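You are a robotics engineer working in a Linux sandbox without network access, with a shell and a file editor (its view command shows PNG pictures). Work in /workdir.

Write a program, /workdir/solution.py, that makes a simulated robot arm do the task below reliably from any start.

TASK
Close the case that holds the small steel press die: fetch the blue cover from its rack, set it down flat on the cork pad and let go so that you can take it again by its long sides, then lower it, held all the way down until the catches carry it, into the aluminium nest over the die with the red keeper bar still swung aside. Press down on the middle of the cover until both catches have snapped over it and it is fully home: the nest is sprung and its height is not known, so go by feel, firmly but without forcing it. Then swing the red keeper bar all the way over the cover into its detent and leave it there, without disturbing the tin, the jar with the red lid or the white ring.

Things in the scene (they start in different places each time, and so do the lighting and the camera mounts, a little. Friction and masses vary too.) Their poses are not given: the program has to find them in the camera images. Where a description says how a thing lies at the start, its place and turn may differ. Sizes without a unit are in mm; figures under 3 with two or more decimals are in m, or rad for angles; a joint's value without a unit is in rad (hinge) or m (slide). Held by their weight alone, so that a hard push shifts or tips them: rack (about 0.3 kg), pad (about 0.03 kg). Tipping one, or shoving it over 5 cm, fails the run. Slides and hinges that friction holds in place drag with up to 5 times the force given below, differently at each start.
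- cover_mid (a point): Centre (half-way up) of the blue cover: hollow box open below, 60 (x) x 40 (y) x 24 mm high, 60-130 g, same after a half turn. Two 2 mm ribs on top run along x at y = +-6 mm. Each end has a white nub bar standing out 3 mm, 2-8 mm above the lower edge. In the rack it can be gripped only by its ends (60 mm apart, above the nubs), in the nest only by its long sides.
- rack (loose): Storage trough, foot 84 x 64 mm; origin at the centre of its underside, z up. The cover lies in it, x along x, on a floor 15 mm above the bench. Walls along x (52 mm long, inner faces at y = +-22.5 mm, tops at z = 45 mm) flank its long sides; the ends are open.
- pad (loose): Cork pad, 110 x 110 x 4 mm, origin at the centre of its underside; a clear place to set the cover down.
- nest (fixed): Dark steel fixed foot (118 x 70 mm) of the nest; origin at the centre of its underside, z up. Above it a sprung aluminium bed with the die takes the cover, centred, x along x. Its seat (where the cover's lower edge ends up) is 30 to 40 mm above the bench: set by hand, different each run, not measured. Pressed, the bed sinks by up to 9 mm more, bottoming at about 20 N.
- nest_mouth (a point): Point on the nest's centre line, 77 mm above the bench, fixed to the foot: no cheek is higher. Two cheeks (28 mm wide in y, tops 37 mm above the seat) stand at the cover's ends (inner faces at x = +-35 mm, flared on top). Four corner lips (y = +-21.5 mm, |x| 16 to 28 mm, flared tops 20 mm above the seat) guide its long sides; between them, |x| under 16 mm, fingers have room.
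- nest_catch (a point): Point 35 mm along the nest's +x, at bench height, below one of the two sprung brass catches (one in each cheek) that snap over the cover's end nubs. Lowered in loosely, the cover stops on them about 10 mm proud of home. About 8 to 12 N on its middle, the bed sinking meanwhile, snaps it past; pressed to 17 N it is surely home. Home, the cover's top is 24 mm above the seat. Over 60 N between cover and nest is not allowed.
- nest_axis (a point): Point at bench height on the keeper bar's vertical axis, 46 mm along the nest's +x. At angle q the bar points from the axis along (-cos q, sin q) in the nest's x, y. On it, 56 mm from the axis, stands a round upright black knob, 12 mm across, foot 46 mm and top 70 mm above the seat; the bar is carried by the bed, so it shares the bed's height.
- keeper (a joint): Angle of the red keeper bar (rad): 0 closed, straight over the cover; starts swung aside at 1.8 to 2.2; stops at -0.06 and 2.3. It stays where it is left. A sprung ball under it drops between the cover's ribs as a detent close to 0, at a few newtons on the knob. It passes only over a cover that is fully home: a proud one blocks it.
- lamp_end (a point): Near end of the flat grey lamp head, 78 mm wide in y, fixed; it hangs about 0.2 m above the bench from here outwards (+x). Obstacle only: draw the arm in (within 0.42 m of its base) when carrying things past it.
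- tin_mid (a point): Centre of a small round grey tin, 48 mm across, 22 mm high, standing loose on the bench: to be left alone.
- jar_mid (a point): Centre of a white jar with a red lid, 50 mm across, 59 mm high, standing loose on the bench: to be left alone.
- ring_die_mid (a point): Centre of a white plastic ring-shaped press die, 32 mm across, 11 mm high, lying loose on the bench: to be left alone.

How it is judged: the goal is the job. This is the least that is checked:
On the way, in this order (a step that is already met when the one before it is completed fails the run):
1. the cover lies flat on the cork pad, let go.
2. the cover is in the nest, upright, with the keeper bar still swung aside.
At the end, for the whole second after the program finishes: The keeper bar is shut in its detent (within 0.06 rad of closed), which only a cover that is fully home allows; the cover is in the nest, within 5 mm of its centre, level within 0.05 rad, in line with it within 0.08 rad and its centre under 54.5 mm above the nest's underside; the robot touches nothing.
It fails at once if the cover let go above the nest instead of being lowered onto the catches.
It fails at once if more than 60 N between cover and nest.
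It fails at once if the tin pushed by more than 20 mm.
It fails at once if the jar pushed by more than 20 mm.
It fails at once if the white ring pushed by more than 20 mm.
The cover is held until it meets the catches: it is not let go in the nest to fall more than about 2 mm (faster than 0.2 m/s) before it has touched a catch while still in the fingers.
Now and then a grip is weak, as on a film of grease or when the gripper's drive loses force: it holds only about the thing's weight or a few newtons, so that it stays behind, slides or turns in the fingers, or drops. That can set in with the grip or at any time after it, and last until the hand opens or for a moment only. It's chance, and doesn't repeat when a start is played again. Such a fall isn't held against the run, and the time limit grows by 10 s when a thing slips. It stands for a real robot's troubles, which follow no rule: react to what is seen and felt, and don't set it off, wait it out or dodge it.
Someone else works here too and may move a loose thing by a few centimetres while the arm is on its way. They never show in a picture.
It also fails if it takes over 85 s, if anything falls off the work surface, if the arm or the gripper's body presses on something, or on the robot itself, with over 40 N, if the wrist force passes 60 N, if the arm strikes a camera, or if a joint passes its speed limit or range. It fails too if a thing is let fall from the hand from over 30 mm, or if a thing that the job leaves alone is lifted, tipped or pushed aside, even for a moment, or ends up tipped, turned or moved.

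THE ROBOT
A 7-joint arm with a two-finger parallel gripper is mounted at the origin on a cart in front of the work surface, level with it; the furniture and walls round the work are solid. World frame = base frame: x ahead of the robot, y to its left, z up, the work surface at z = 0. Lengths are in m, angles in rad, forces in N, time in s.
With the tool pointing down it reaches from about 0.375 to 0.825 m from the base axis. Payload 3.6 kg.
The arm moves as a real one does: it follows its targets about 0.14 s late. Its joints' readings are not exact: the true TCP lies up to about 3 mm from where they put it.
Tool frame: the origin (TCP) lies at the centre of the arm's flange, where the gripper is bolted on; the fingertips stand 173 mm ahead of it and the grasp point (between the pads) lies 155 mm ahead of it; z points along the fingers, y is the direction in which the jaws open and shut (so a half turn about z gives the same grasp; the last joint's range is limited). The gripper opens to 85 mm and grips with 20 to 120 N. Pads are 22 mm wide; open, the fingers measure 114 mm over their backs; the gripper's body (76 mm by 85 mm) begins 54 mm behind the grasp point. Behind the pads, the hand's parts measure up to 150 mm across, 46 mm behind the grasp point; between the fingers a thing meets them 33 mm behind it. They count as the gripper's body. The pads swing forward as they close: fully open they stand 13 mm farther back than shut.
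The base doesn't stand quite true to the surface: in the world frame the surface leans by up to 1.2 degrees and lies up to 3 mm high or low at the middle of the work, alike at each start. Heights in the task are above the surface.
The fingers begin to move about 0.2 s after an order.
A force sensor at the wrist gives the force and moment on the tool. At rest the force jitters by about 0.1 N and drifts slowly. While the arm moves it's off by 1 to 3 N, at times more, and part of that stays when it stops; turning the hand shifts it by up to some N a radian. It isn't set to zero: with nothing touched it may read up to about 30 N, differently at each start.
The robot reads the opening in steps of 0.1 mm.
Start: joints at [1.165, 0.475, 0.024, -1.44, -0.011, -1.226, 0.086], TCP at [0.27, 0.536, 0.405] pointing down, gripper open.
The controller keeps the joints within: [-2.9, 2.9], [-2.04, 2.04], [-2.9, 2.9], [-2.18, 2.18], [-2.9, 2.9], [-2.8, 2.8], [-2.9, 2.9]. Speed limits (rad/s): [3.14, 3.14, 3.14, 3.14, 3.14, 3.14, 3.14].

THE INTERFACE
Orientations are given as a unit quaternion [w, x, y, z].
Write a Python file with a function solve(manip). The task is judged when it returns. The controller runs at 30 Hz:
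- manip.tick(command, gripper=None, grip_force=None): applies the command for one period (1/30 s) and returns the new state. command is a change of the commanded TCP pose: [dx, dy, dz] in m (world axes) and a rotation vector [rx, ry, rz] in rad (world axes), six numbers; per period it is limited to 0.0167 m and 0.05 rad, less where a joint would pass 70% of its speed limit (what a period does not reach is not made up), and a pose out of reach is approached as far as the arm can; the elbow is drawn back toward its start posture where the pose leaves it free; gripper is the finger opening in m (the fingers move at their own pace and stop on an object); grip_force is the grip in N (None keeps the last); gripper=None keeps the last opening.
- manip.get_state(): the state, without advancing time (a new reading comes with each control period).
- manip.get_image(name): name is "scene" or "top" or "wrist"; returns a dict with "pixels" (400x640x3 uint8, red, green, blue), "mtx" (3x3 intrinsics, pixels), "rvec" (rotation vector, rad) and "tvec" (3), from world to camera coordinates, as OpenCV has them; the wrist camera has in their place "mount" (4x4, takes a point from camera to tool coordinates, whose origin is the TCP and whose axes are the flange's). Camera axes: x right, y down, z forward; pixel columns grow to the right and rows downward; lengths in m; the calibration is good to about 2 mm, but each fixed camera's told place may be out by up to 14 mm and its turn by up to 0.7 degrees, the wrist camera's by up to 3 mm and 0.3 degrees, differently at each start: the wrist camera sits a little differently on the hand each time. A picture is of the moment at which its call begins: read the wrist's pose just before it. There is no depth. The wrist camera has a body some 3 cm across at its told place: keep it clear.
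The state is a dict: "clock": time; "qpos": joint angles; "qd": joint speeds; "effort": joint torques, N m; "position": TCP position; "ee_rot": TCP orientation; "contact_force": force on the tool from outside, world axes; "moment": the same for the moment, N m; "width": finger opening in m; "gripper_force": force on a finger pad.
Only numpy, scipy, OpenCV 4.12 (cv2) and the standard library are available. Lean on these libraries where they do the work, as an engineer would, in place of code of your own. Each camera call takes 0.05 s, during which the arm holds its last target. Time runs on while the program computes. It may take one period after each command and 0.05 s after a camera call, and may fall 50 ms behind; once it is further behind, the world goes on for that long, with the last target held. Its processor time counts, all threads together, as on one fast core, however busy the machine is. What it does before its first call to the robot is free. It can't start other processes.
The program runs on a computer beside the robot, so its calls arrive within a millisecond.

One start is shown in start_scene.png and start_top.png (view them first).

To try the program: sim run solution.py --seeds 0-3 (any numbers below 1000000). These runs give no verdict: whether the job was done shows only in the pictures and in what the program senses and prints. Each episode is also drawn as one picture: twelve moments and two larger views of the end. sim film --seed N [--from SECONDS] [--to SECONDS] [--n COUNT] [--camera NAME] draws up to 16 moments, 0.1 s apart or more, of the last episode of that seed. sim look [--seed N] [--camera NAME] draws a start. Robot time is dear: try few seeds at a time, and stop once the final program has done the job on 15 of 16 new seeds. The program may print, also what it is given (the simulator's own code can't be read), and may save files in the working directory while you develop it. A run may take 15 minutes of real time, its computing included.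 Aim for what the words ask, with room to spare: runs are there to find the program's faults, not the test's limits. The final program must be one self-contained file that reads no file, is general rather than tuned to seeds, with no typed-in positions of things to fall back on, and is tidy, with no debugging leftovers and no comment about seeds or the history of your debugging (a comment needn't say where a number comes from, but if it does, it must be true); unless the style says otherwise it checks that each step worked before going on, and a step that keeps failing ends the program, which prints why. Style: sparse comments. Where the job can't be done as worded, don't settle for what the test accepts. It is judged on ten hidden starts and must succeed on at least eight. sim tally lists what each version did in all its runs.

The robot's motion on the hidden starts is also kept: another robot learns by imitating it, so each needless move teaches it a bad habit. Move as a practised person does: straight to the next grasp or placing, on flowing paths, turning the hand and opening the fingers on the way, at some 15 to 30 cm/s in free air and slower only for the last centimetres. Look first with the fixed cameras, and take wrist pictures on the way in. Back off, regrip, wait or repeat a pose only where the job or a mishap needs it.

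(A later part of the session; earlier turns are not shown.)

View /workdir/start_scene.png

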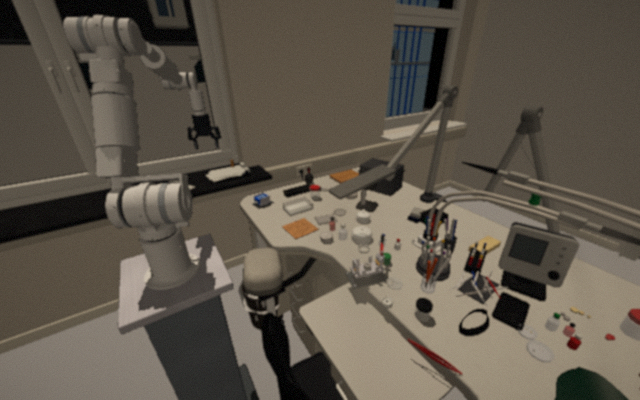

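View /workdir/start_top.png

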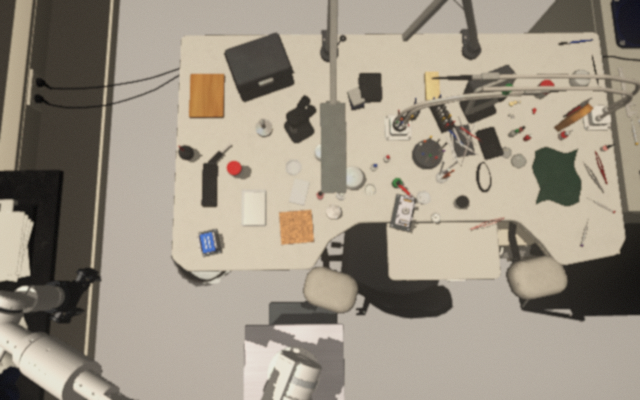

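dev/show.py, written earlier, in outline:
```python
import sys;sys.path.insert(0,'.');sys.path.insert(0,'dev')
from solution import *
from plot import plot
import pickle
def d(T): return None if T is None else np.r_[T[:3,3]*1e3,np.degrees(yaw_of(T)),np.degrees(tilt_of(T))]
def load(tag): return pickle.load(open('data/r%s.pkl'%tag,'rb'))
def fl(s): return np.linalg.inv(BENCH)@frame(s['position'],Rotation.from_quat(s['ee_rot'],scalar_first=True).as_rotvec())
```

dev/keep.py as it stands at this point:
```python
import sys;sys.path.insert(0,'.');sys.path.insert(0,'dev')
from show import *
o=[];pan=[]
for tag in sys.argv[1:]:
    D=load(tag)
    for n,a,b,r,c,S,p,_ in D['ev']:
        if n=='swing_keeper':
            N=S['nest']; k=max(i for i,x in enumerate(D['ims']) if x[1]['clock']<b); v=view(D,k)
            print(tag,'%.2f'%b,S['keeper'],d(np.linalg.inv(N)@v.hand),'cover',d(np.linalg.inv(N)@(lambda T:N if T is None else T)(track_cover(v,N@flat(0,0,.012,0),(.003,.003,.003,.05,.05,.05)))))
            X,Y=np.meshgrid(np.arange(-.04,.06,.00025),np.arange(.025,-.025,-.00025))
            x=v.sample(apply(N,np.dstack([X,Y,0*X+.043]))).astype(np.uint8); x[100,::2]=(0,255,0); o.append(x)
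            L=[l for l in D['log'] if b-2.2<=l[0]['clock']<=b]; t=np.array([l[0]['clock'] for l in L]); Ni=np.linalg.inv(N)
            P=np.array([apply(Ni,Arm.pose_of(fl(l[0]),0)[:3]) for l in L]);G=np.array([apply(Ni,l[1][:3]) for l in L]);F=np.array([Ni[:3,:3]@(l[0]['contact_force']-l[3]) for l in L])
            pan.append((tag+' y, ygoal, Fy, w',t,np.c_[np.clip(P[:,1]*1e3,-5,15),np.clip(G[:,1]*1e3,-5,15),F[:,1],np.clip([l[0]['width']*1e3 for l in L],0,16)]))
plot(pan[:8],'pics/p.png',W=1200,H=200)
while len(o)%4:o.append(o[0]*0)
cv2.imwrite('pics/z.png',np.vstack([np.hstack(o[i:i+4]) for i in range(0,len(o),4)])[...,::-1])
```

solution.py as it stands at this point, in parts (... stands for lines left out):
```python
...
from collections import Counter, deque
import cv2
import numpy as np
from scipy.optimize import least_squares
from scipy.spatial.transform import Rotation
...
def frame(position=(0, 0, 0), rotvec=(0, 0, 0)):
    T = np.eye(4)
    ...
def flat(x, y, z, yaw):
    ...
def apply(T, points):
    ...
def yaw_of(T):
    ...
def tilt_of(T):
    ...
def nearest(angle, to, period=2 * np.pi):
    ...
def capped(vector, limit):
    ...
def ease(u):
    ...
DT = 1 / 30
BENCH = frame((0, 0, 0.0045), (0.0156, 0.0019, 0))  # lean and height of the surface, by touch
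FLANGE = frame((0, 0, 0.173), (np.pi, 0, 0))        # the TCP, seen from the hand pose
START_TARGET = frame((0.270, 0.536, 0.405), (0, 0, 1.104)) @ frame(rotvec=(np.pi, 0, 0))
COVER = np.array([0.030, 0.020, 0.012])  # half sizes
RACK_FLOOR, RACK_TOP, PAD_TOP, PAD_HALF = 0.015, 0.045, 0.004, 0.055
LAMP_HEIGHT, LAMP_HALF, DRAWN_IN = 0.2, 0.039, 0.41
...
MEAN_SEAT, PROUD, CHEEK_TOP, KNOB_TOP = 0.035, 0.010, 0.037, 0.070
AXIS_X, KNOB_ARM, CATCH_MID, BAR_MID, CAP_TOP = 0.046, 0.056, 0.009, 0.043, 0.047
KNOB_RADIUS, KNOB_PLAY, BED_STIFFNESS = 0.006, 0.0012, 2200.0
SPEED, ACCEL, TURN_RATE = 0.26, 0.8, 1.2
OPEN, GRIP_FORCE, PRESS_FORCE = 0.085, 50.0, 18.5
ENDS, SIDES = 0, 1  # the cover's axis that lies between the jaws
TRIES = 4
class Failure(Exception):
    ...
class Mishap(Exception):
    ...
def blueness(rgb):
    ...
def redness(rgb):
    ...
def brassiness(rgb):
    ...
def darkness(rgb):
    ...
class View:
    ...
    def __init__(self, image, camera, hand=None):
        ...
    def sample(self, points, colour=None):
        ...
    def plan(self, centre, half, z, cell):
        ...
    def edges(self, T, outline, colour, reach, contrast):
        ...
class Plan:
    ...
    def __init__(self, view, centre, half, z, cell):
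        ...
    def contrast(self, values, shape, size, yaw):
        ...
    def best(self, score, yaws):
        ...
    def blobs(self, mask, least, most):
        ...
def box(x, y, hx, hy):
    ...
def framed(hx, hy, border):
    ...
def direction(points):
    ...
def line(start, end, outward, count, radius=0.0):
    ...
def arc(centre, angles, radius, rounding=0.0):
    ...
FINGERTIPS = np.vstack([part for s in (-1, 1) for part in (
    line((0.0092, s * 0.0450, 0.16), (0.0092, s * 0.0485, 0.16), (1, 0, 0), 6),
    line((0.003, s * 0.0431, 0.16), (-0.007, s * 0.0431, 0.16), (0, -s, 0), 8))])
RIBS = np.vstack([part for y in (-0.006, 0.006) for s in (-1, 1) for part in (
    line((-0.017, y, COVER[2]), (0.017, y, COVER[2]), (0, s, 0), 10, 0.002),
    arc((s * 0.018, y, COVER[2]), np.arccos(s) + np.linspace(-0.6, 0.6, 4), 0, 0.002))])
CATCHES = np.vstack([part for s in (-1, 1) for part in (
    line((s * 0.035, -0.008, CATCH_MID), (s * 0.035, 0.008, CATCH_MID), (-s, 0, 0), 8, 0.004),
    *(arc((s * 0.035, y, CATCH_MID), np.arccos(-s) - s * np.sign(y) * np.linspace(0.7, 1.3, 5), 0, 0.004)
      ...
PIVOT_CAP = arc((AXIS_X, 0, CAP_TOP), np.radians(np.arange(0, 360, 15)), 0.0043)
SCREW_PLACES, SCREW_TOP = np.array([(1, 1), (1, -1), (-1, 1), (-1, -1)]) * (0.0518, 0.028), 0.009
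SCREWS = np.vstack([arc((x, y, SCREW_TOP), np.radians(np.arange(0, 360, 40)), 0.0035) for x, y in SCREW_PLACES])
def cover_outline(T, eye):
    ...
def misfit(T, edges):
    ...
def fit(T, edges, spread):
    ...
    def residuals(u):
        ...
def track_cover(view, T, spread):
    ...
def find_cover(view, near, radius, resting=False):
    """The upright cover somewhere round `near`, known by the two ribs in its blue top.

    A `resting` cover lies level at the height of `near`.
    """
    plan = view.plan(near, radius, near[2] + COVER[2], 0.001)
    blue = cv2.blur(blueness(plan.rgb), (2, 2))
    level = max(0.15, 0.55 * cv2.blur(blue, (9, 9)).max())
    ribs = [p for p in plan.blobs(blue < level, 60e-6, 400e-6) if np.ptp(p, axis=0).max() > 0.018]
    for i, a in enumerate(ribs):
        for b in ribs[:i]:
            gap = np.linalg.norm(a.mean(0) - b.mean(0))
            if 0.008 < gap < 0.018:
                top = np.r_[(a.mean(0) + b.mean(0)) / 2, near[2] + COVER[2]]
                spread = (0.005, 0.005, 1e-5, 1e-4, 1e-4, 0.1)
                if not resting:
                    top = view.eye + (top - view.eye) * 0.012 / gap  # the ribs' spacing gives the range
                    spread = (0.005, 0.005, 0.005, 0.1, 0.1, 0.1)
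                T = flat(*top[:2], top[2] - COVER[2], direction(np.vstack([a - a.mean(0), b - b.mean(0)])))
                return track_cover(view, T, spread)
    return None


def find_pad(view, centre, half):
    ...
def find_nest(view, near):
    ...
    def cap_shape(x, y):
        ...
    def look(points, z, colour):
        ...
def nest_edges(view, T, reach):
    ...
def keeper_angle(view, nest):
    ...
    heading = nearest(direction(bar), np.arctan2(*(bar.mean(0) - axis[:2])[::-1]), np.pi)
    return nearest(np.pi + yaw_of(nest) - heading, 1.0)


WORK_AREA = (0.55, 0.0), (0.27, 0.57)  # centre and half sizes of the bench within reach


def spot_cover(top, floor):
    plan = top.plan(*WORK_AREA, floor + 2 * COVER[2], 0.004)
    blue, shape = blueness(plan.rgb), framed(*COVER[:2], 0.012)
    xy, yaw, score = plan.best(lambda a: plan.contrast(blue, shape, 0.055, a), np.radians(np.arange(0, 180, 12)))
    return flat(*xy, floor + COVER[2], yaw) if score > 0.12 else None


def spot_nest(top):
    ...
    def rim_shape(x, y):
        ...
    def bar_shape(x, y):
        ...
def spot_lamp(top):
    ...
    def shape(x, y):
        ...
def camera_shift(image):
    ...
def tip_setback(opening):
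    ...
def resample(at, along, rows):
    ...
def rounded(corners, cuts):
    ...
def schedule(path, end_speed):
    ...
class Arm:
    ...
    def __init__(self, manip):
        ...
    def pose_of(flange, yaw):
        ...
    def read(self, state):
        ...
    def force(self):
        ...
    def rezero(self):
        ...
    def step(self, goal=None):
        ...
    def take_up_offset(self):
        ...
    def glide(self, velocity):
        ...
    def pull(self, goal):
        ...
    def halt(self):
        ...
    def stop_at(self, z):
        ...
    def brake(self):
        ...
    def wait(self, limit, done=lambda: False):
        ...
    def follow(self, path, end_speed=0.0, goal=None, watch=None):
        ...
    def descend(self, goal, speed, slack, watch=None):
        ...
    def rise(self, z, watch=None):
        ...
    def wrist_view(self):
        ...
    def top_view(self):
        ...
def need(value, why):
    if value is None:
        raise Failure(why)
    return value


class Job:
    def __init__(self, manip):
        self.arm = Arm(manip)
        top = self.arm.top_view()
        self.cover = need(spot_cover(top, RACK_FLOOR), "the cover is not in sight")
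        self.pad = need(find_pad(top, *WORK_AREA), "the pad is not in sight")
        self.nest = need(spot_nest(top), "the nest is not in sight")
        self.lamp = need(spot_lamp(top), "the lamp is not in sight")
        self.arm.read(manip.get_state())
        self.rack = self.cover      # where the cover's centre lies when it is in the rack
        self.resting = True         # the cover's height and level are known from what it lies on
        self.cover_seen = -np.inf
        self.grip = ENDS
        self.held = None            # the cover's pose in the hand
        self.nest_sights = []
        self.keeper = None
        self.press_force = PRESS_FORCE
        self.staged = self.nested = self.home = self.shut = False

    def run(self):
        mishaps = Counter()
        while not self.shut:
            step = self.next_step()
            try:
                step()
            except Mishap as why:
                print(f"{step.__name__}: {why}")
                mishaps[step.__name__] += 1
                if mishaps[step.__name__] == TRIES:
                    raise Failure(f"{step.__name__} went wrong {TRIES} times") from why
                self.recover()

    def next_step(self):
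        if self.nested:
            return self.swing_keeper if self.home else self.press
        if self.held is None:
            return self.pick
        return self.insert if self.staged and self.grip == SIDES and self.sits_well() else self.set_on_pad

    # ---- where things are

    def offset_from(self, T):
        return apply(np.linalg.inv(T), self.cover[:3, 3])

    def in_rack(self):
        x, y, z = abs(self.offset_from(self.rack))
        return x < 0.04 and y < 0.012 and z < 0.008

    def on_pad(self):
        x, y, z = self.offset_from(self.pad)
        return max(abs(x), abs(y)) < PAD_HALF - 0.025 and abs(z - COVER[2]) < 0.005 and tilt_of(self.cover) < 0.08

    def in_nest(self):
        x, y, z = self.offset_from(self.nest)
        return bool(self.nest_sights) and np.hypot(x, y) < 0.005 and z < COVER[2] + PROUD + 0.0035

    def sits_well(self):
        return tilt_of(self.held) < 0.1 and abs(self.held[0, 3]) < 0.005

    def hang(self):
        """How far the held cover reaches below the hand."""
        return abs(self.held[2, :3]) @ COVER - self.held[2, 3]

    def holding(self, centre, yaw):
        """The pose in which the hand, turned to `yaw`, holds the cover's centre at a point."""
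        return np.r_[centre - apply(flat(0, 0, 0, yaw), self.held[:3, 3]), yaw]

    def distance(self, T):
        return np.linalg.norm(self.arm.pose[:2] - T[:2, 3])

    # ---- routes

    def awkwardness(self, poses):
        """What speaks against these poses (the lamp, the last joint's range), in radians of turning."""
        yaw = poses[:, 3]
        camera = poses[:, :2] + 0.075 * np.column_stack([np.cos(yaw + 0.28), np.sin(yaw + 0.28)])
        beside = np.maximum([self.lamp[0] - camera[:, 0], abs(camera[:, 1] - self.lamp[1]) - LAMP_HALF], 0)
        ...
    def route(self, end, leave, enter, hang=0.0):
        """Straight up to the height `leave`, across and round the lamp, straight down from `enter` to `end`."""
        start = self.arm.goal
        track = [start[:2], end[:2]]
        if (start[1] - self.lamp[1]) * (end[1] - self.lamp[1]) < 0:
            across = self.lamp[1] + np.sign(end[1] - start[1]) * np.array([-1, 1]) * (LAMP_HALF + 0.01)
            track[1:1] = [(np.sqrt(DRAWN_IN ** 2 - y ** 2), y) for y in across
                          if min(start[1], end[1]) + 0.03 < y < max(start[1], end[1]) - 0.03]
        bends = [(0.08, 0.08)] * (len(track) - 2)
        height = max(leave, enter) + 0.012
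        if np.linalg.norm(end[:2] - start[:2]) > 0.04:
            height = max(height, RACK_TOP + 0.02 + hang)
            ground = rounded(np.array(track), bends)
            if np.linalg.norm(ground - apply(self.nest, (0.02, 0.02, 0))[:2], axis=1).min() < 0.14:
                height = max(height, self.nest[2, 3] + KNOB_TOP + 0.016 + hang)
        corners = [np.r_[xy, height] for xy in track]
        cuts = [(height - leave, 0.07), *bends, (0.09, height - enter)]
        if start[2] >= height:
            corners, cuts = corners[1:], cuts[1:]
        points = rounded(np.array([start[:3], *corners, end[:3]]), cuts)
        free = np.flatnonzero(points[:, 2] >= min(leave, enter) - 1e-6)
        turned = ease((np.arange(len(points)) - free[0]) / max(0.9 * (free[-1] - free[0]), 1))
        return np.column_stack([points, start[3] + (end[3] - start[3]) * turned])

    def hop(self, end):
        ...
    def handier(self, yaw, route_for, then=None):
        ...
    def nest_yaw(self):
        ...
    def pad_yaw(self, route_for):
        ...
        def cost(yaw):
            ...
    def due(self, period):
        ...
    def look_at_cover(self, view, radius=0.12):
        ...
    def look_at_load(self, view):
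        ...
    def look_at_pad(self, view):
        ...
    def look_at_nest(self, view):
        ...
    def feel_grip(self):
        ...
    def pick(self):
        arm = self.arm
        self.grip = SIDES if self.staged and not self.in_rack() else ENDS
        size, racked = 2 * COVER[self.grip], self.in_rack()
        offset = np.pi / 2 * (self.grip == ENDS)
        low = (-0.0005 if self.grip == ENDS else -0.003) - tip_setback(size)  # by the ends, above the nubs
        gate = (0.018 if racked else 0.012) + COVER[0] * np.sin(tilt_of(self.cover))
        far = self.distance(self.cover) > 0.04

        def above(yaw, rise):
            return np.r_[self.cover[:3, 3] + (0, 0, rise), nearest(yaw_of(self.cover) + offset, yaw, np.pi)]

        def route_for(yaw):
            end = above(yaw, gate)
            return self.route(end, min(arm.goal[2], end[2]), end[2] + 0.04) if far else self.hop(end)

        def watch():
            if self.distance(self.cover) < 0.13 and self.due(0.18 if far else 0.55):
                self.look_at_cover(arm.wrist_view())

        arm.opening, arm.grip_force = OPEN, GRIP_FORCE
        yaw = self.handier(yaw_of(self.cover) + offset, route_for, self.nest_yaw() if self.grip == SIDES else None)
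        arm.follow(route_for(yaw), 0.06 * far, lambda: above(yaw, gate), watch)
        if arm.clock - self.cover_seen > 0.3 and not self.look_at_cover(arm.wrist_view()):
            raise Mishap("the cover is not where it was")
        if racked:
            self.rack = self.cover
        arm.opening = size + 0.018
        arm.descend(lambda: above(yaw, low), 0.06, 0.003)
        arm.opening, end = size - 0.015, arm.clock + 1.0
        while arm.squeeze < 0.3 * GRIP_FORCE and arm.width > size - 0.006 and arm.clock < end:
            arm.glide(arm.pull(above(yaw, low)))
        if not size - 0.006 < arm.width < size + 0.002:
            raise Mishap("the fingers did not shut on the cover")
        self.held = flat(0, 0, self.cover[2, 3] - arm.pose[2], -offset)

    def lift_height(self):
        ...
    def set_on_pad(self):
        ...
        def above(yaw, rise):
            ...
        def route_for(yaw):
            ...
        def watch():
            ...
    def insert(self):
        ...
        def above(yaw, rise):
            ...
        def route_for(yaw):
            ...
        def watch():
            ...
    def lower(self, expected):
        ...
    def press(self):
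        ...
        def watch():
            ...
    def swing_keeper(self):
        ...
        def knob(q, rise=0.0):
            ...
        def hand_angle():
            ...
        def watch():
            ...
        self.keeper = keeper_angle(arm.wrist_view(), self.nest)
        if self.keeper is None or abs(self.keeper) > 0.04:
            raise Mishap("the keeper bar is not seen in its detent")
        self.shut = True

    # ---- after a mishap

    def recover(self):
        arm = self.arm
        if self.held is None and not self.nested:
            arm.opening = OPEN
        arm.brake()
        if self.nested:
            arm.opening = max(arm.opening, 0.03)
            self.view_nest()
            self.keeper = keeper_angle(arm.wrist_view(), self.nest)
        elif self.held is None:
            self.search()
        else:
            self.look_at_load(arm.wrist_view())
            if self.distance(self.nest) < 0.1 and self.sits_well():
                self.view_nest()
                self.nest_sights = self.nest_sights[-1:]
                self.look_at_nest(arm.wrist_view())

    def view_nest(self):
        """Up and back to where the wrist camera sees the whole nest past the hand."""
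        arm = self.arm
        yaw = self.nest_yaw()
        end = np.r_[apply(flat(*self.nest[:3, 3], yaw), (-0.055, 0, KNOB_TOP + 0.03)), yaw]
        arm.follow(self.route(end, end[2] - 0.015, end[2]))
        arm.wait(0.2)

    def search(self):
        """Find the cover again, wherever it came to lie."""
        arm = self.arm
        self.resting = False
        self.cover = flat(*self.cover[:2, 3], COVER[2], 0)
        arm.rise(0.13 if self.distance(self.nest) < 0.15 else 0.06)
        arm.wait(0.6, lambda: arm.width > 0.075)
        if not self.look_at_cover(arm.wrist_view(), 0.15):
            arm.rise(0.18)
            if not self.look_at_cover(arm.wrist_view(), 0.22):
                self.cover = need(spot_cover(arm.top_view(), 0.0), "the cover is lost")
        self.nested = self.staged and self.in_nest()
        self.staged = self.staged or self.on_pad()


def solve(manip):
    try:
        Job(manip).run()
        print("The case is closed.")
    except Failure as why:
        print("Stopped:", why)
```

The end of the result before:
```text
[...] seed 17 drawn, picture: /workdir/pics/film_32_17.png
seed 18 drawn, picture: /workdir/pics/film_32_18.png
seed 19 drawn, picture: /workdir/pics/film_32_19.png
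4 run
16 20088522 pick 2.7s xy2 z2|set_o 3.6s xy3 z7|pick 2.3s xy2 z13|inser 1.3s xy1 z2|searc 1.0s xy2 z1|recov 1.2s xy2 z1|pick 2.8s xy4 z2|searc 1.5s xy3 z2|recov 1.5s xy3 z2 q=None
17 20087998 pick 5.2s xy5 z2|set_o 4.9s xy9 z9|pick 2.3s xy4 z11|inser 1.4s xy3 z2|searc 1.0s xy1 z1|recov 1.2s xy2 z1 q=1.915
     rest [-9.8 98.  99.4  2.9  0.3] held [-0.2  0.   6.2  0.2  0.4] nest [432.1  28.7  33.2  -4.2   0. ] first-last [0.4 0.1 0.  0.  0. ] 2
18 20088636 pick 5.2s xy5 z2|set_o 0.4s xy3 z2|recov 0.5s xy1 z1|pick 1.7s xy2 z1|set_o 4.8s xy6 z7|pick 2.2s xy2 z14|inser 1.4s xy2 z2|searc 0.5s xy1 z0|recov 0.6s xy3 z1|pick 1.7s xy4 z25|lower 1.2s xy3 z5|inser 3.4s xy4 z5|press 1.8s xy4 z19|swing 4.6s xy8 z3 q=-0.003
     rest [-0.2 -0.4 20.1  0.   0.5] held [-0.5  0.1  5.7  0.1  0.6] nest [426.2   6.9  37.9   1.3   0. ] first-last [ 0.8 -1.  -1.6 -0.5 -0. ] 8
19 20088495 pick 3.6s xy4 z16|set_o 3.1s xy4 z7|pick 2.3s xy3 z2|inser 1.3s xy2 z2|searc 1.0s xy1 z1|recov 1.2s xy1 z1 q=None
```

```bash
cd /workdir; python3 - <<'E'
import sys;sys.path.insert(0,'.');sys.path.insert(0,'dev')
from show import *
rows=[]
for tag in ('20088522','20087998','20088495','20088636'):
    D=load(tag); t=[e[2] for e in D['ev'] if e[0]=='insert'][0]
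    I=[x for x in D['ims'] if x[1]['clock']>t]; I=I[:2]+I[-1:]
    rows.append(np.hstack([x[2]['pixels'] for x in I]))
    for e in D['ev']:
        if t-.5<e[2]<t+5: print(tag,e[0],'%.2f'%e[2],e[3],d(e[5]['cover']),e[6]*1e3)
cv2.imwrite('pics/z.png',np.vstack(rows)[...,::-1])
E
```

View /workdir/pics/z.png

```text
20088522 insert 10.12 Mishap('the cover slipped out of the fingers') [ 376.3 -163.8  133.4    0.2    0.3] [ 375.1 -172.7  127.5   -1. ]
20088522 look_at_cover 10.73 False [ 376.3 -163.8   12.     0.     0. ] [ 390.6 -227.8  125.7    1.8]
20088522 look_at_cover 11.35 False [ 376.3 -163.8   12.     0.     0. ] [ 390.  -230.4  176.2   -5.7]
20088522 search 11.35 None [ 772. -570.   12.    0.    0.] [ 390.  -230.4  176.2   -5.7]
20088522 recover 11.35 None [ 772. -570.   12.    0.    0.] [ 390.  -230.4  176.2   -5.7]
20088522 look_at_cover 13.18 False [ 772. -570.   12.    0.    0.] [ 687.3 -493.3  136.9    5.4]
20088522 look_at_cover 13.43 False [ 772. -570.   12.    0.    0.] [ 701.2 -499.7  129.2   24.9]
20088522 look_at_cover 13.68 False [ 772. -570.   12.    0.    0.] [ 703.1 -505.9  116.7   23.2]
20088522 look_at_cover 13.93 False [ 772. -570.   12.    0.    0.] [ 705.7 -510.8   82.2   21.4]
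20088522 look_at_cover 14.12 False [ 772. -570.   12.    0.    0.] [ 705.4 -511.4   58.1   20.9]
20088522 pick 14.12 Mishap('the cover is not where it was') [ 772. -570.   12.    0.    0.] [ 705.4 -511.4   58.1   20.9]
20088522 look_at_cover 14.63 False [ 772. -570.   12.    0.    0.] [ 723.1 -506.    64.1   58.5]
20087998 look_at_load 13.77 None [428.7 206.4 132.6   0.2   0.4] [428.  193.5 126.7   0.8]
20087998 look_at_nest 13.77 None [428.7 206.4 132.6   0.2   0.4] [428.  193.5 126.7   0.8]
20087998 look_at_load 14.08 None [429.5 127.1 132.6  -1.3   0.3] [431.2 113.2 126.1 -37.5]
20087998 look_at_nest 14.08 None [429.5 127.1 132.6  -1.3   0.3] [431.2 113.2 126.1 -37.5]
20087998 insert 14.15 Mishap('the cover slipped out of the fingers') [432.  104.6 132.   -2.5   0.4] [432.8  98.1 125.7 -51.5]
20087998 look_at_cover 14.77 False [432.  104.6  12.    0.    0. ] [431.   62.2 128.9 -55.4]
20087998 look_at_cover 15.35 False [432.  104.6  12.    0.    0. ] [433.4  60.9 175.9 -59.4]
20087998 search 15.35 Failure('the cover is lost') [432.  104.6  12.    0.    0. ] [433.4  60.9 175.9 -59.4]
20087998 recover 15.35 Failure('the cover is lost') [432.  104.6  12.    0.    0. ] [433.4  60.9 175.9 -59.4]
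20088495 insert 10.48 Mishap('the cover slipped out of the fingers') [426.2 124.4 133.6 -12.1   1.1] [ 425.2  115.7  126.8 -217.8]
20088495 look_at_cover 11.10 False [426.2 124.4  12.    0.    0. ] [ 417.7   58.2  125.9 -216.2]
20088495 look_at_cover 11.72 False [426.2 124.4  12.    0.    0. ] [ 418.2   54.9  175.6 -224.4]
20088495 search 11.72 Failure('the cover is lost') [426.2 124.4  12.    0.    0. ] [ 418.2   54.9  175.6 -224.4]
20088495 recover 11.72 Failure('the cover is lost') [426.2 124.4  12.    0.    0. ] [ 418.2   54.9  175.6 -224.4]
20088636 look_at_load 16.12 None [431.8 181.3 132.1   0.2   0.3] [431.3 168.4 126.2  -6.9]
20088636 look_at_nest 16.12 None [431.8 181.3 132.1   0.2   0.3] [431.3 168.4 126.2  -6.9]
20088636 look_at_load 16.43 None [430.  102.6 133.    0.5   0.3] [429.7  88.7 127.   -3.3]
20088636 look_at_nest 16.43 None [430.  102.6 133.    0.5   0.3] [429.7  88.7 127.   -3.3]
20088636 insert 16.47 Mishap('the cover slipped out of the fingers') [430.  102.6 133.    0.5   0.3] [429.6  80.  126.9  -7.9]
20088636 look_at_cover 17.08 True [435.  122.3  10.1   1.4   1. ] [425.6  42.5 128.9   3.2]
20088636 search 17.08 None [435.  122.3  10.1   1.4   1. ] [425.6  42.5 128.9   3.2]
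20088636 recover 17.08 None [435.  122.3  10.1   1.4   1. ] [425.6  42.5 128.9   3.2]
20088636 look_at_cover 17.33 True [435.  122.5  10.    1.3   0.9] [428.2  46.3 129.5  -6.4]
20088636 look_at_cover 17.58 False [435.  122.5  10.    1.3   0.9] [433.7  89.7 117.8   7.2]
20088636 look_at_cover 17.83 True [434.4 122.1   8.3   1.    3.5] [439.2 119.9  83.3  18.1]
20088636 look_at_cover 18.08 True [435.8 121.7  10.8   1.3   0.7] [438.4 124.9  43.1  22.1]
20088636 pick 18.78 None [435.8 121.7  10.8   1.3   0.7] [436.7 121.6   6.1  21.2]
20088636 look_at_load 18.87 None [436.1 121.7  11.7   1.2   0.3] [436.7 121.6   6.1  21.4]
20088636 look_at_nest 18.87 None [436.1 121.7  11.7   1.2   0.3] [436.7 121.6   6.1  21.4]
20088636 look_at_load 19.18 None [431.8 120.   28.8   1.1   0.4] [432.7 119.7  32.5  20. ]
20088636 look_at_nest 19.18 None [431.8 120.   28.8   1.1   0.4] [432.7 119.7  32.5  20. ]
20088636 look_at_load 19.50 None [433.6 108.   98.3   1.2   0.4] [433.6 102.1 102.9  20.9]
20088636 look_at_nest 19.50 None [433.6 108.   98.3   1.2   0.4] [433.6 102.1 102.9  20.9]
20088636 look_at_load 19.82 None [432.3  57.5 131.9   1.4   0.5] [431.9  48.1 126.1  21.5]
20088636 look_at_nest 19.82 None [432.3  57.5 131.9   1.4   0.5] [431.9  48.1 126.1  21.5]
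20088636 look_at_load 20.13 None [427.8  11.3 116.5   0.9   0.5] [427.9   6.7 105.3  11.9]
20088636 look_at_nest 20.13 None [427.8  11.3 116.5   0.9   0.5] [427.9   6.7 105.3  11.9]
20088636 look_at_load 20.45 None [426.6   8.2  94.5   1.4   0.4] [427.1   8.4  86.5  24. ]
20088636 look_at_nest 20.45 None [426.6   8.2  94.5   1.4   0.4] [427.1   8.4  86.5  24. ]
```

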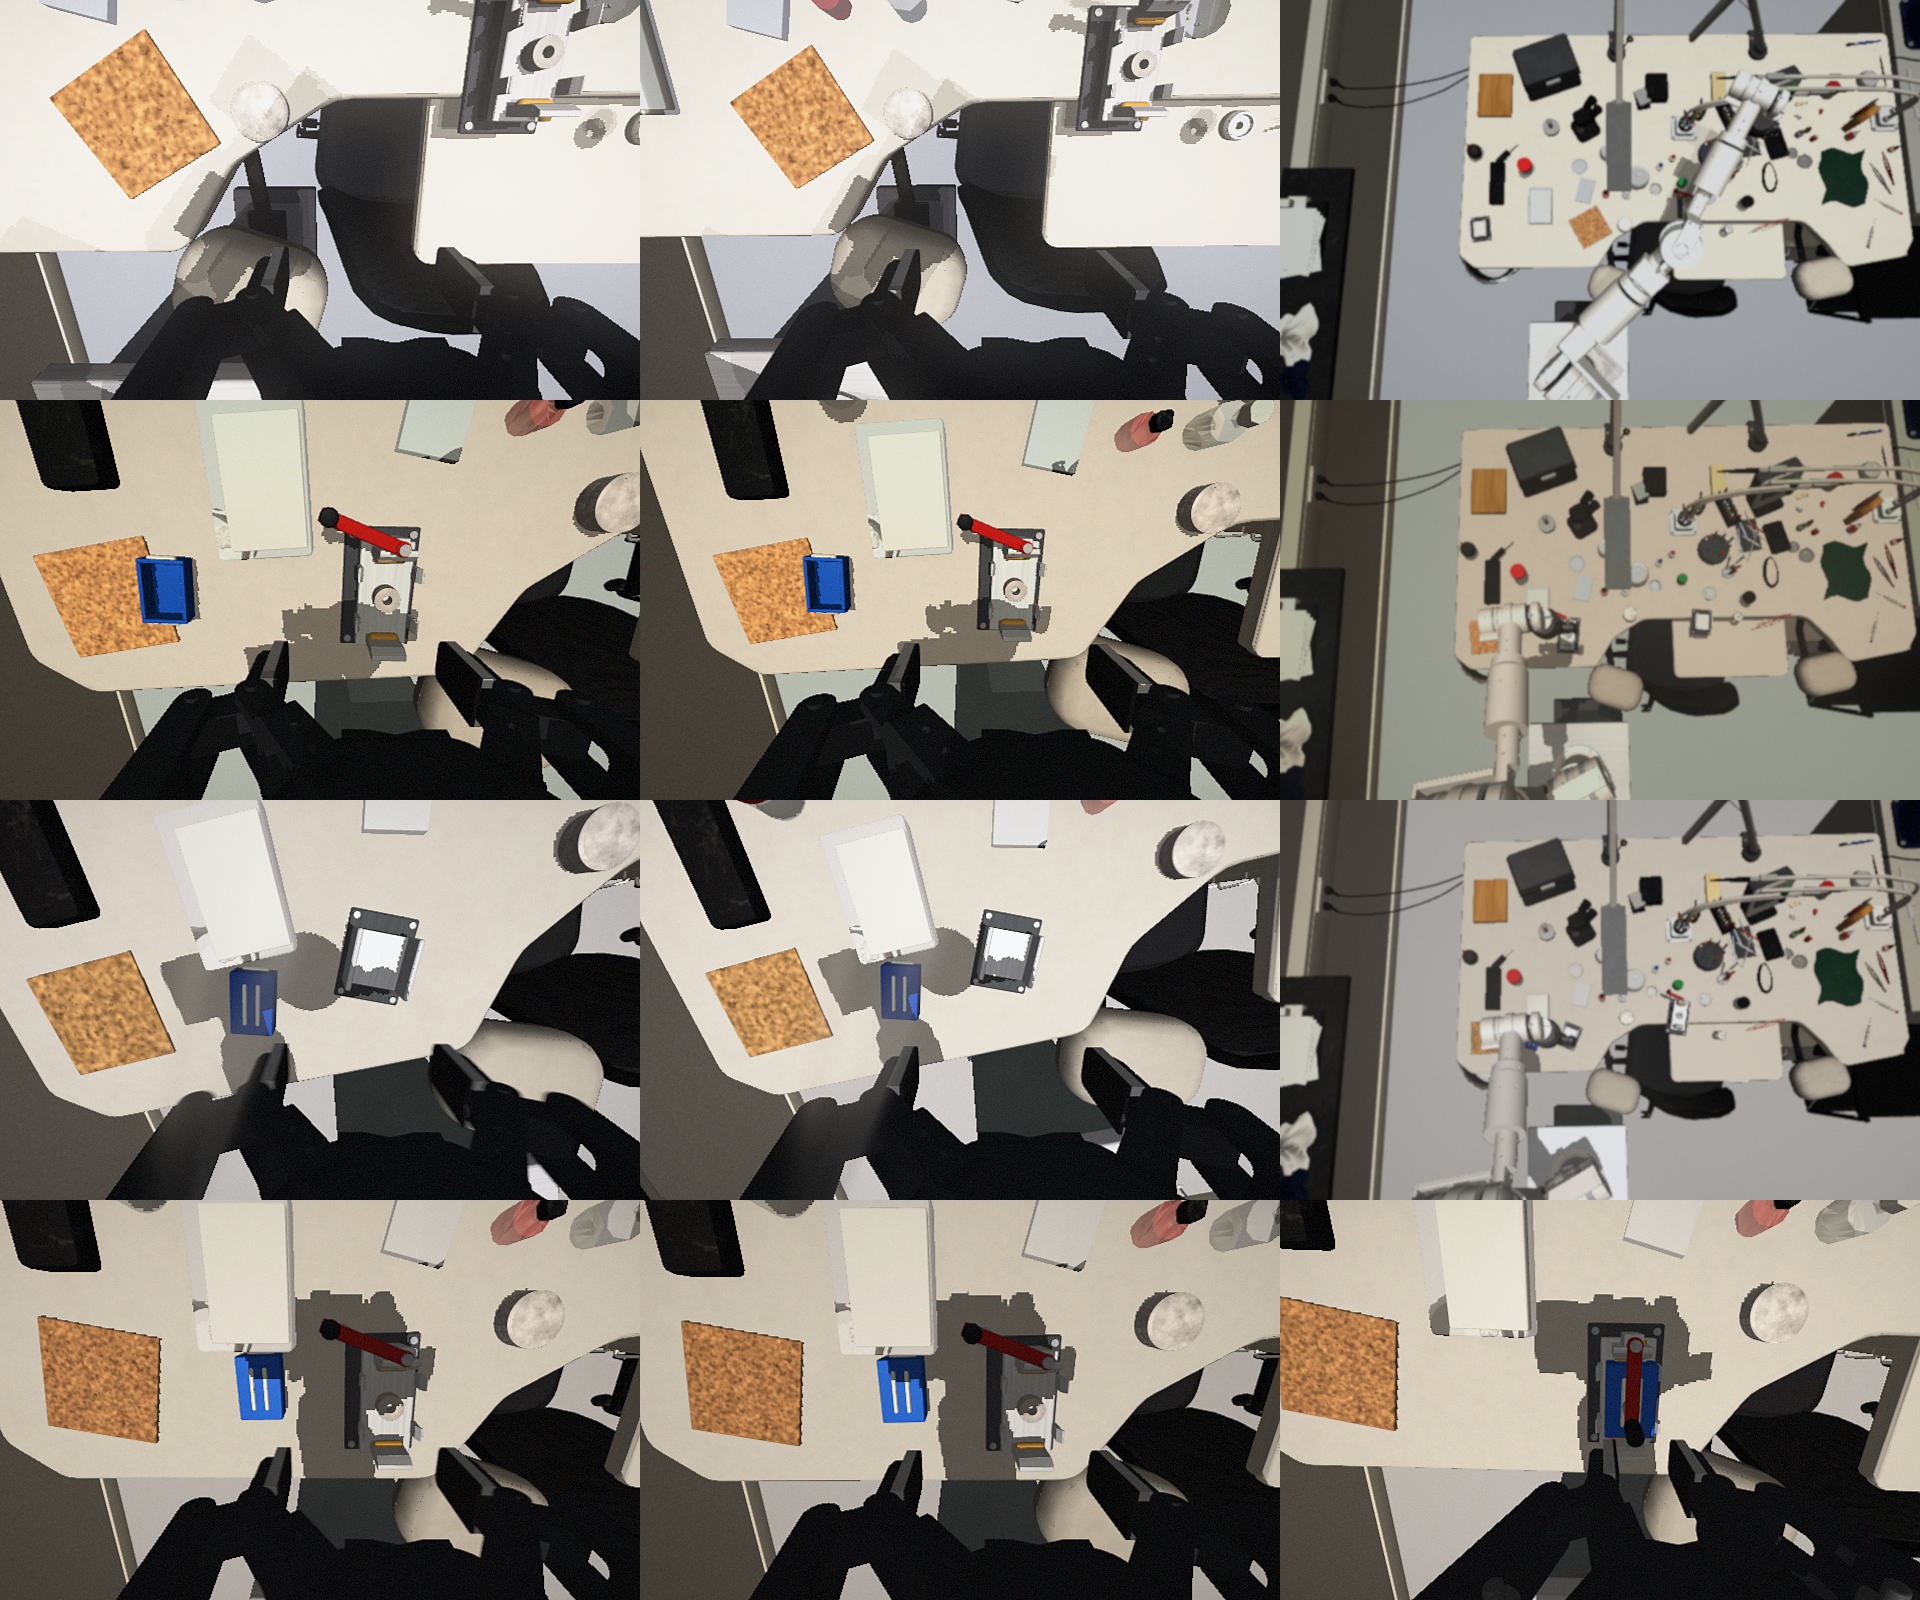

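```bash
cd /workdir; python3 - <<'E'
s=open('solution.py').read()
def rep(a,b,n=1):
    global s
    assert s.count(a)>=1,a
    s=s.replace(a,b)
def between(a,b,new):
    global s
    i=s.index(a);j=s.index(b,i); s=s[:i]+new+s[j:]
between("    level = max(0.15","    for i, a in enumerate(ribs)",'''    body = cv2.morphologyEx(blue, cv2.MORPH_CLOSE, cv2.getStructuringElement(cv2.MORPH_ELLIPSE, (9, 9)))
    ribs = [p for p in plan.blobs((body > 0.15) & (blue < 0.55 * body), 60e-6, 400e-6)
            if 0.02 < np.ptp(p, axis=0).max() < 0.06]
''')
rep('''                return track_cover(view, T, spread)
''','''                if (found := track_cover(view, T, spread)) is not None:
                    return found
''')
rep('''def spot_cover(top, floor):
    plan = top.plan(*WORK_AREA, floor + 2''','''def spot_cover(top):
    plan = top.plan(*WORK_AREA, RACK_FLOOR + 2''');rep("flat(*xy, floor + COVER[2], yaw)","flat(*xy, RACK_FLOOR + COVER[2], yaw)");rep("spot_cover(top, RACK_FLOOR)","spot_cover(top)")
between("    def run(self):","    # ---- where things are",'''    def run(self):
        mishaps = Counter()
        while not self.shut:
            step = self.next_step()
            try:
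                step()
            except Mishap as why:
                print(f"{step.__name__}: {why}")
                self.upset = True
                mishaps[step.__name__] += 1
                if mishaps[step.__name__] == TRIES:
                    self.arm.brake()
                    raise Failure(f"{step.__name__} went wrong {TRIES} times") from why

    def next_step(self):
        if self.upset:
            return self.recover
        if self.nested:
            return self.swing_keeper if self.home else self.press
        if self.held is None:
            return self.pick
        return self.insert if self.staged and self.grip == SIDES and self.sits_well() else self.set_on_pad

''')
rep("self.home = self.shut = False","self.home = self.shut = self.upset = False")
between("        bends = [(0.08, 0.08)]","        if start[2] >= height:",'''        track = np.array(track)
        along = np.r_[0, np.cumsum(np.linalg.norm(np.diff(track, axis=0), axis=1))]
        fine = np.linspace(0, along[-1], 60)
        by_nest = fine[np.linalg.norm(resample(fine, along, track) - apply(self.nest, (0.02, 0.02, 0))[:2], axis=1) < 0.14]
        stops, heights = along, np.full(len(along), RACK_TOP + 0.015 + hang if along[-1] > 0.04 else 0.0)
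        if by_nest.size and along[-1] > 0.04:  # high only there: a cover that drops from low down stays upright
            stops = np.sort([*along, *(s for s in by_nest[[0, -1]] if abs(along - s).min() > 0.05)])
            high = (stops > by_nest[0] - 0.051) & (stops < by_nest[-1] + 0.051)
            heights = np.where(high, self.nest[2, 3] + KNOB_TOP + 0.016 + hang, heights[0])
        heights[0], heights[-1] = max(heights[0], leave + 0.012), max(heights[-1], enter + 0.012)
        if start[2] >= heights[0]:
            heights = np.maximum(heights, np.interp(stops, stops[[0, -1]], (start[2], heights[-1])))
        corners = list(np.column_stack([resample(stops, along, track), heights]))
        cuts = [(heights[0] - leave, 0.07), *[(0.08, 0.08)] * (len(stops) - 2), (0.09, heights[-1] - enter)]
''')
rep("        if start[2] >= height:\n","        if start[2] >= heights[0]:\n")
between("        self.grip = SIDES if self.staged and not","        size, racked",'''        self.grip = self.choose_grip()
''')
rep('''    # ---- routes
''','''    def has_room(self, grip):
        """Whether the hand, taking the cover this way where it lies, clears the rack and the nest."""
        edge = np.array([(x, y, 1) for x in (-1, 0, 1) for y in (-1, 0, 1)])
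        bar = np.linspace(0, KNOB_ARM, 4)[:, None] * (-np.cos(self.keeper or 2.0), np.sin(self.keeper or 2.0), 0)
        tops = np.vstack([apply(flat(*self.rack[:2, 3], 0, yaw_of(self.rack)), edge * (0.035, 0.028, RACK_TOP)),
                          apply(self.nest, edge * (0.05, 0.028, 0.02)), apply(self.nest, edge * (0.04, 0.014, CHEEK_TOP)),
                          apply(self.nest, bar + (AXIS_X, 0, CAP_TOP)), apply(self.nest, bar[-1] + (AXIS_X, 0, KNOB_TOP))])
        x, y, z = apply(np.linalg.inv(flat(*self.cover[:3, 3], yaw_of(self.cover) + np.pi / 2 * (grip == ENDS))), tops).T
        thick, wide = np.interp(z, (0.03, 0.07), (0.016, 0.044)), np.interp(z, (0, 0.06), (COVER[grip] + 0.026, 0.08))
        return not np.any((z > -0.006) & box(x, y, thick, wide))

    def choose_grip(self):
        if self.in_rack():
            return ENDS
        if np.linalg.norm(self.offset_from(self.nest)[:2]) < 0.012:
            return SIDES
        wanted = (SIDES, ENDS) if self.staged else (ENDS, SIDES)
        return need(next(filter(self.has_room, wanted), None), "there is no room to take the cover where it lies")

    # ---- routes
''')
between("        arm.descend(lambda: above(yaw, low), 0.06","        self.held = flat",'''        arm.descend(lambda: above(yaw, low), 0.06 if self.resting else 0.025, 0.003)
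        arm.opening, end = size - 0.015, arm.clock + 1.0
        while arm.width > size:
            if arm.clock > end:
                raise Mishap("the fingers did not shut on the cover")
            arm.glide(arm.pull(above(yaw, low)))
''')
between("    def recover(self):","    def view_nest",'''    def recover(self):
        arm = self.arm
        if self.held is None:
            arm.opening = 0.032 if self.nested else OPEN
        arm.brake()
        if self.nested:
            self.view_nest()
            self.keeper = keeper_angle(arm.wrist_view(), self.nest)
        elif self.held is None:
            self.search()
        else:
            self.look_at_load(arm.wrist_view())
            if self.distance(self.nest) < 0.1 and self.sits_well():
                self.view_nest()
                self.nest_sights = []
                self.look_at_nest(arm.wrist_view())
        self.upset = False

''')
between("        if not self.look_at_cover(arm.wrist_view(), 0.15):","def solve",'''        if not self.look_at_cover(arm.wrist_view(), 0.15):
            # From higher up, and a little to the base's side, so that the hand hides less.
            end = np.r_[self.cover[:2, 3] * min(0.92, DRAWN_IN / np.linalg.norm(self.cover[:2, 3])), 0.17, arm.goal[3]]
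            arm.follow(self.route(end, 0.13, 0.17))
            if not self.look_at_cover(arm.wrist_view(), 0.25):
                raise Failure("the cover is lost, or does not lie with its top up")
        floor = RACK_FLOOR if self.in_rack() else PAD_TOP if self.on_pad() else None
        if floor is not None and tilt_of(self.cover) < 0.08:
            self.cover, self.resting = flat(*self.cover[:2, 3], floor + COVER[2], yaw_of(self.cover)), True
        self.nested = self.staged and self.in_nest()
        self.staged = self.staged or self.on_pad()


''')
open('solution.py','w').write(s)
E
cat > dev/tc.py <<'E'
import sys;sys.path.insert(0,'.');sys.path.insert(0,'dev')
from show import *
import glob
n=ok=was=0
for f in sorted(glob.glob('data/r*.pkl')):
    D=load(f[6:-4]); prev=None
    for e in D['ev']:
        if e[0]=='look_at_cover':
            k=max(i for i,x in enumerate(D['ims']) if x[1]['clock']<e[2]); C=e[5]['cover']
            r=find_cover(view(D,k),C[:3,3]+[.01,-.01,0],.15,abs(C[2,3]-.027)<1e-4 or abs(C[2,3]-.016)<1e-4)
            n+=1;ok+=r is not None;was+=e[3] is True
            if (r is not None)!=(e[3] is True) or (r is not None and np.linalg.norm(r[:2,3]-C[:2,3])>.001): print(f,'%.2f'%e[2],e[3],d(C),d(r))
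print(n,was,ok)
E
python3 dev/tc.py
python3 - <<'E'
import sys;sys.path.insert(0,'.');sys.path.insert(0,'dev')
from show import *
import itertools,types
St=[(.42,.3),(.43,0),(.5,-.37)];pan=[]
for a,b,n in ((0,1,1),(0,2,2),(0,2,1),(2,0,1),(2,1,1),(2,1,0),(2,0,0),(None,2,1),(None,0,1)):
    j=Job.__new__(Job);j.lamp=np.array([.54,-.13]);j.nest=flat(*St[n],.035,-.3);j.arm=types.SimpleNamespace(goal=np.r_[St[a],.01,0] if a is not None else np.r_[.27,.536,.228,1.1])
    p=j.route(np.r_[St[b],.093 if b==n else .03,0],.022 if a is not None else .03,.093 if b==n else .04,.007);t=schedule(p,.06)
    pan.append(('%s %s nest %s T=%.1f  z,r-300,y/4,v/2'%(a,b,n,t[-1]),t,np.c_[p[:,2]*1e3,np.hypot(p[:,0],p[:,1])*1e3-300,p[:,1]*250,np.linalg.norm(np.gradient(p[:,:3],t,axis=0),axis=1)*500]))
plot(pan,'pics/p.png',W=1000,H=170)
E
```

View /workdir/pics/p.png

```text
data/r19234257.pkl 1.27 False [432. 318.  27. 144.   0.] [422.2 316.3  27.  -30.7   0. ]
data/r19447528.pkl 3.98 False [ 500. -358.   27.  156.    0.] [ 516.8 -364.7   27.   -17.3    0. ]
data/r19618564.pkl 1.18 False [412. 322.  27.   0.   0.] [412.4 323.2  27.    2.3   0. ]
data/r19618810.pkl 3.59 False [ 508. -334.   27.    0.    0.] [ 506.  -328.6   27.    -1.     0. ]
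data/r19839444.pkl 3.69 False [ 508. -334.   27.    0.    0.] [ 506.  -328.6   27.    -1.     0. ]
data/r19945954.pkl 3.69 True [ 498.6 -242.    27.    -4.8    0. ] None
data/r20088495.pkl 11.10 False [426.2 124.4  12.    0.    0. ] [430.4 142.9  10.2 -16.5   1.1]
data/r20088495.pkl 11.72 False [426.2 124.4  12.    0.    0. ] [430.8 142.6  11.3 -16.5   0.9]
data/r20088522.pkl 1.23 False [448. 322.  27.  12.   0.] [458.2 332.2  27.    8.5   0. ]
data/r20088522.pkl 7.72 False [460.  -38.2  16.   -0.1   0. ] [460.4 -38.4  16.   -0.1   0. ]
201 165 173
```

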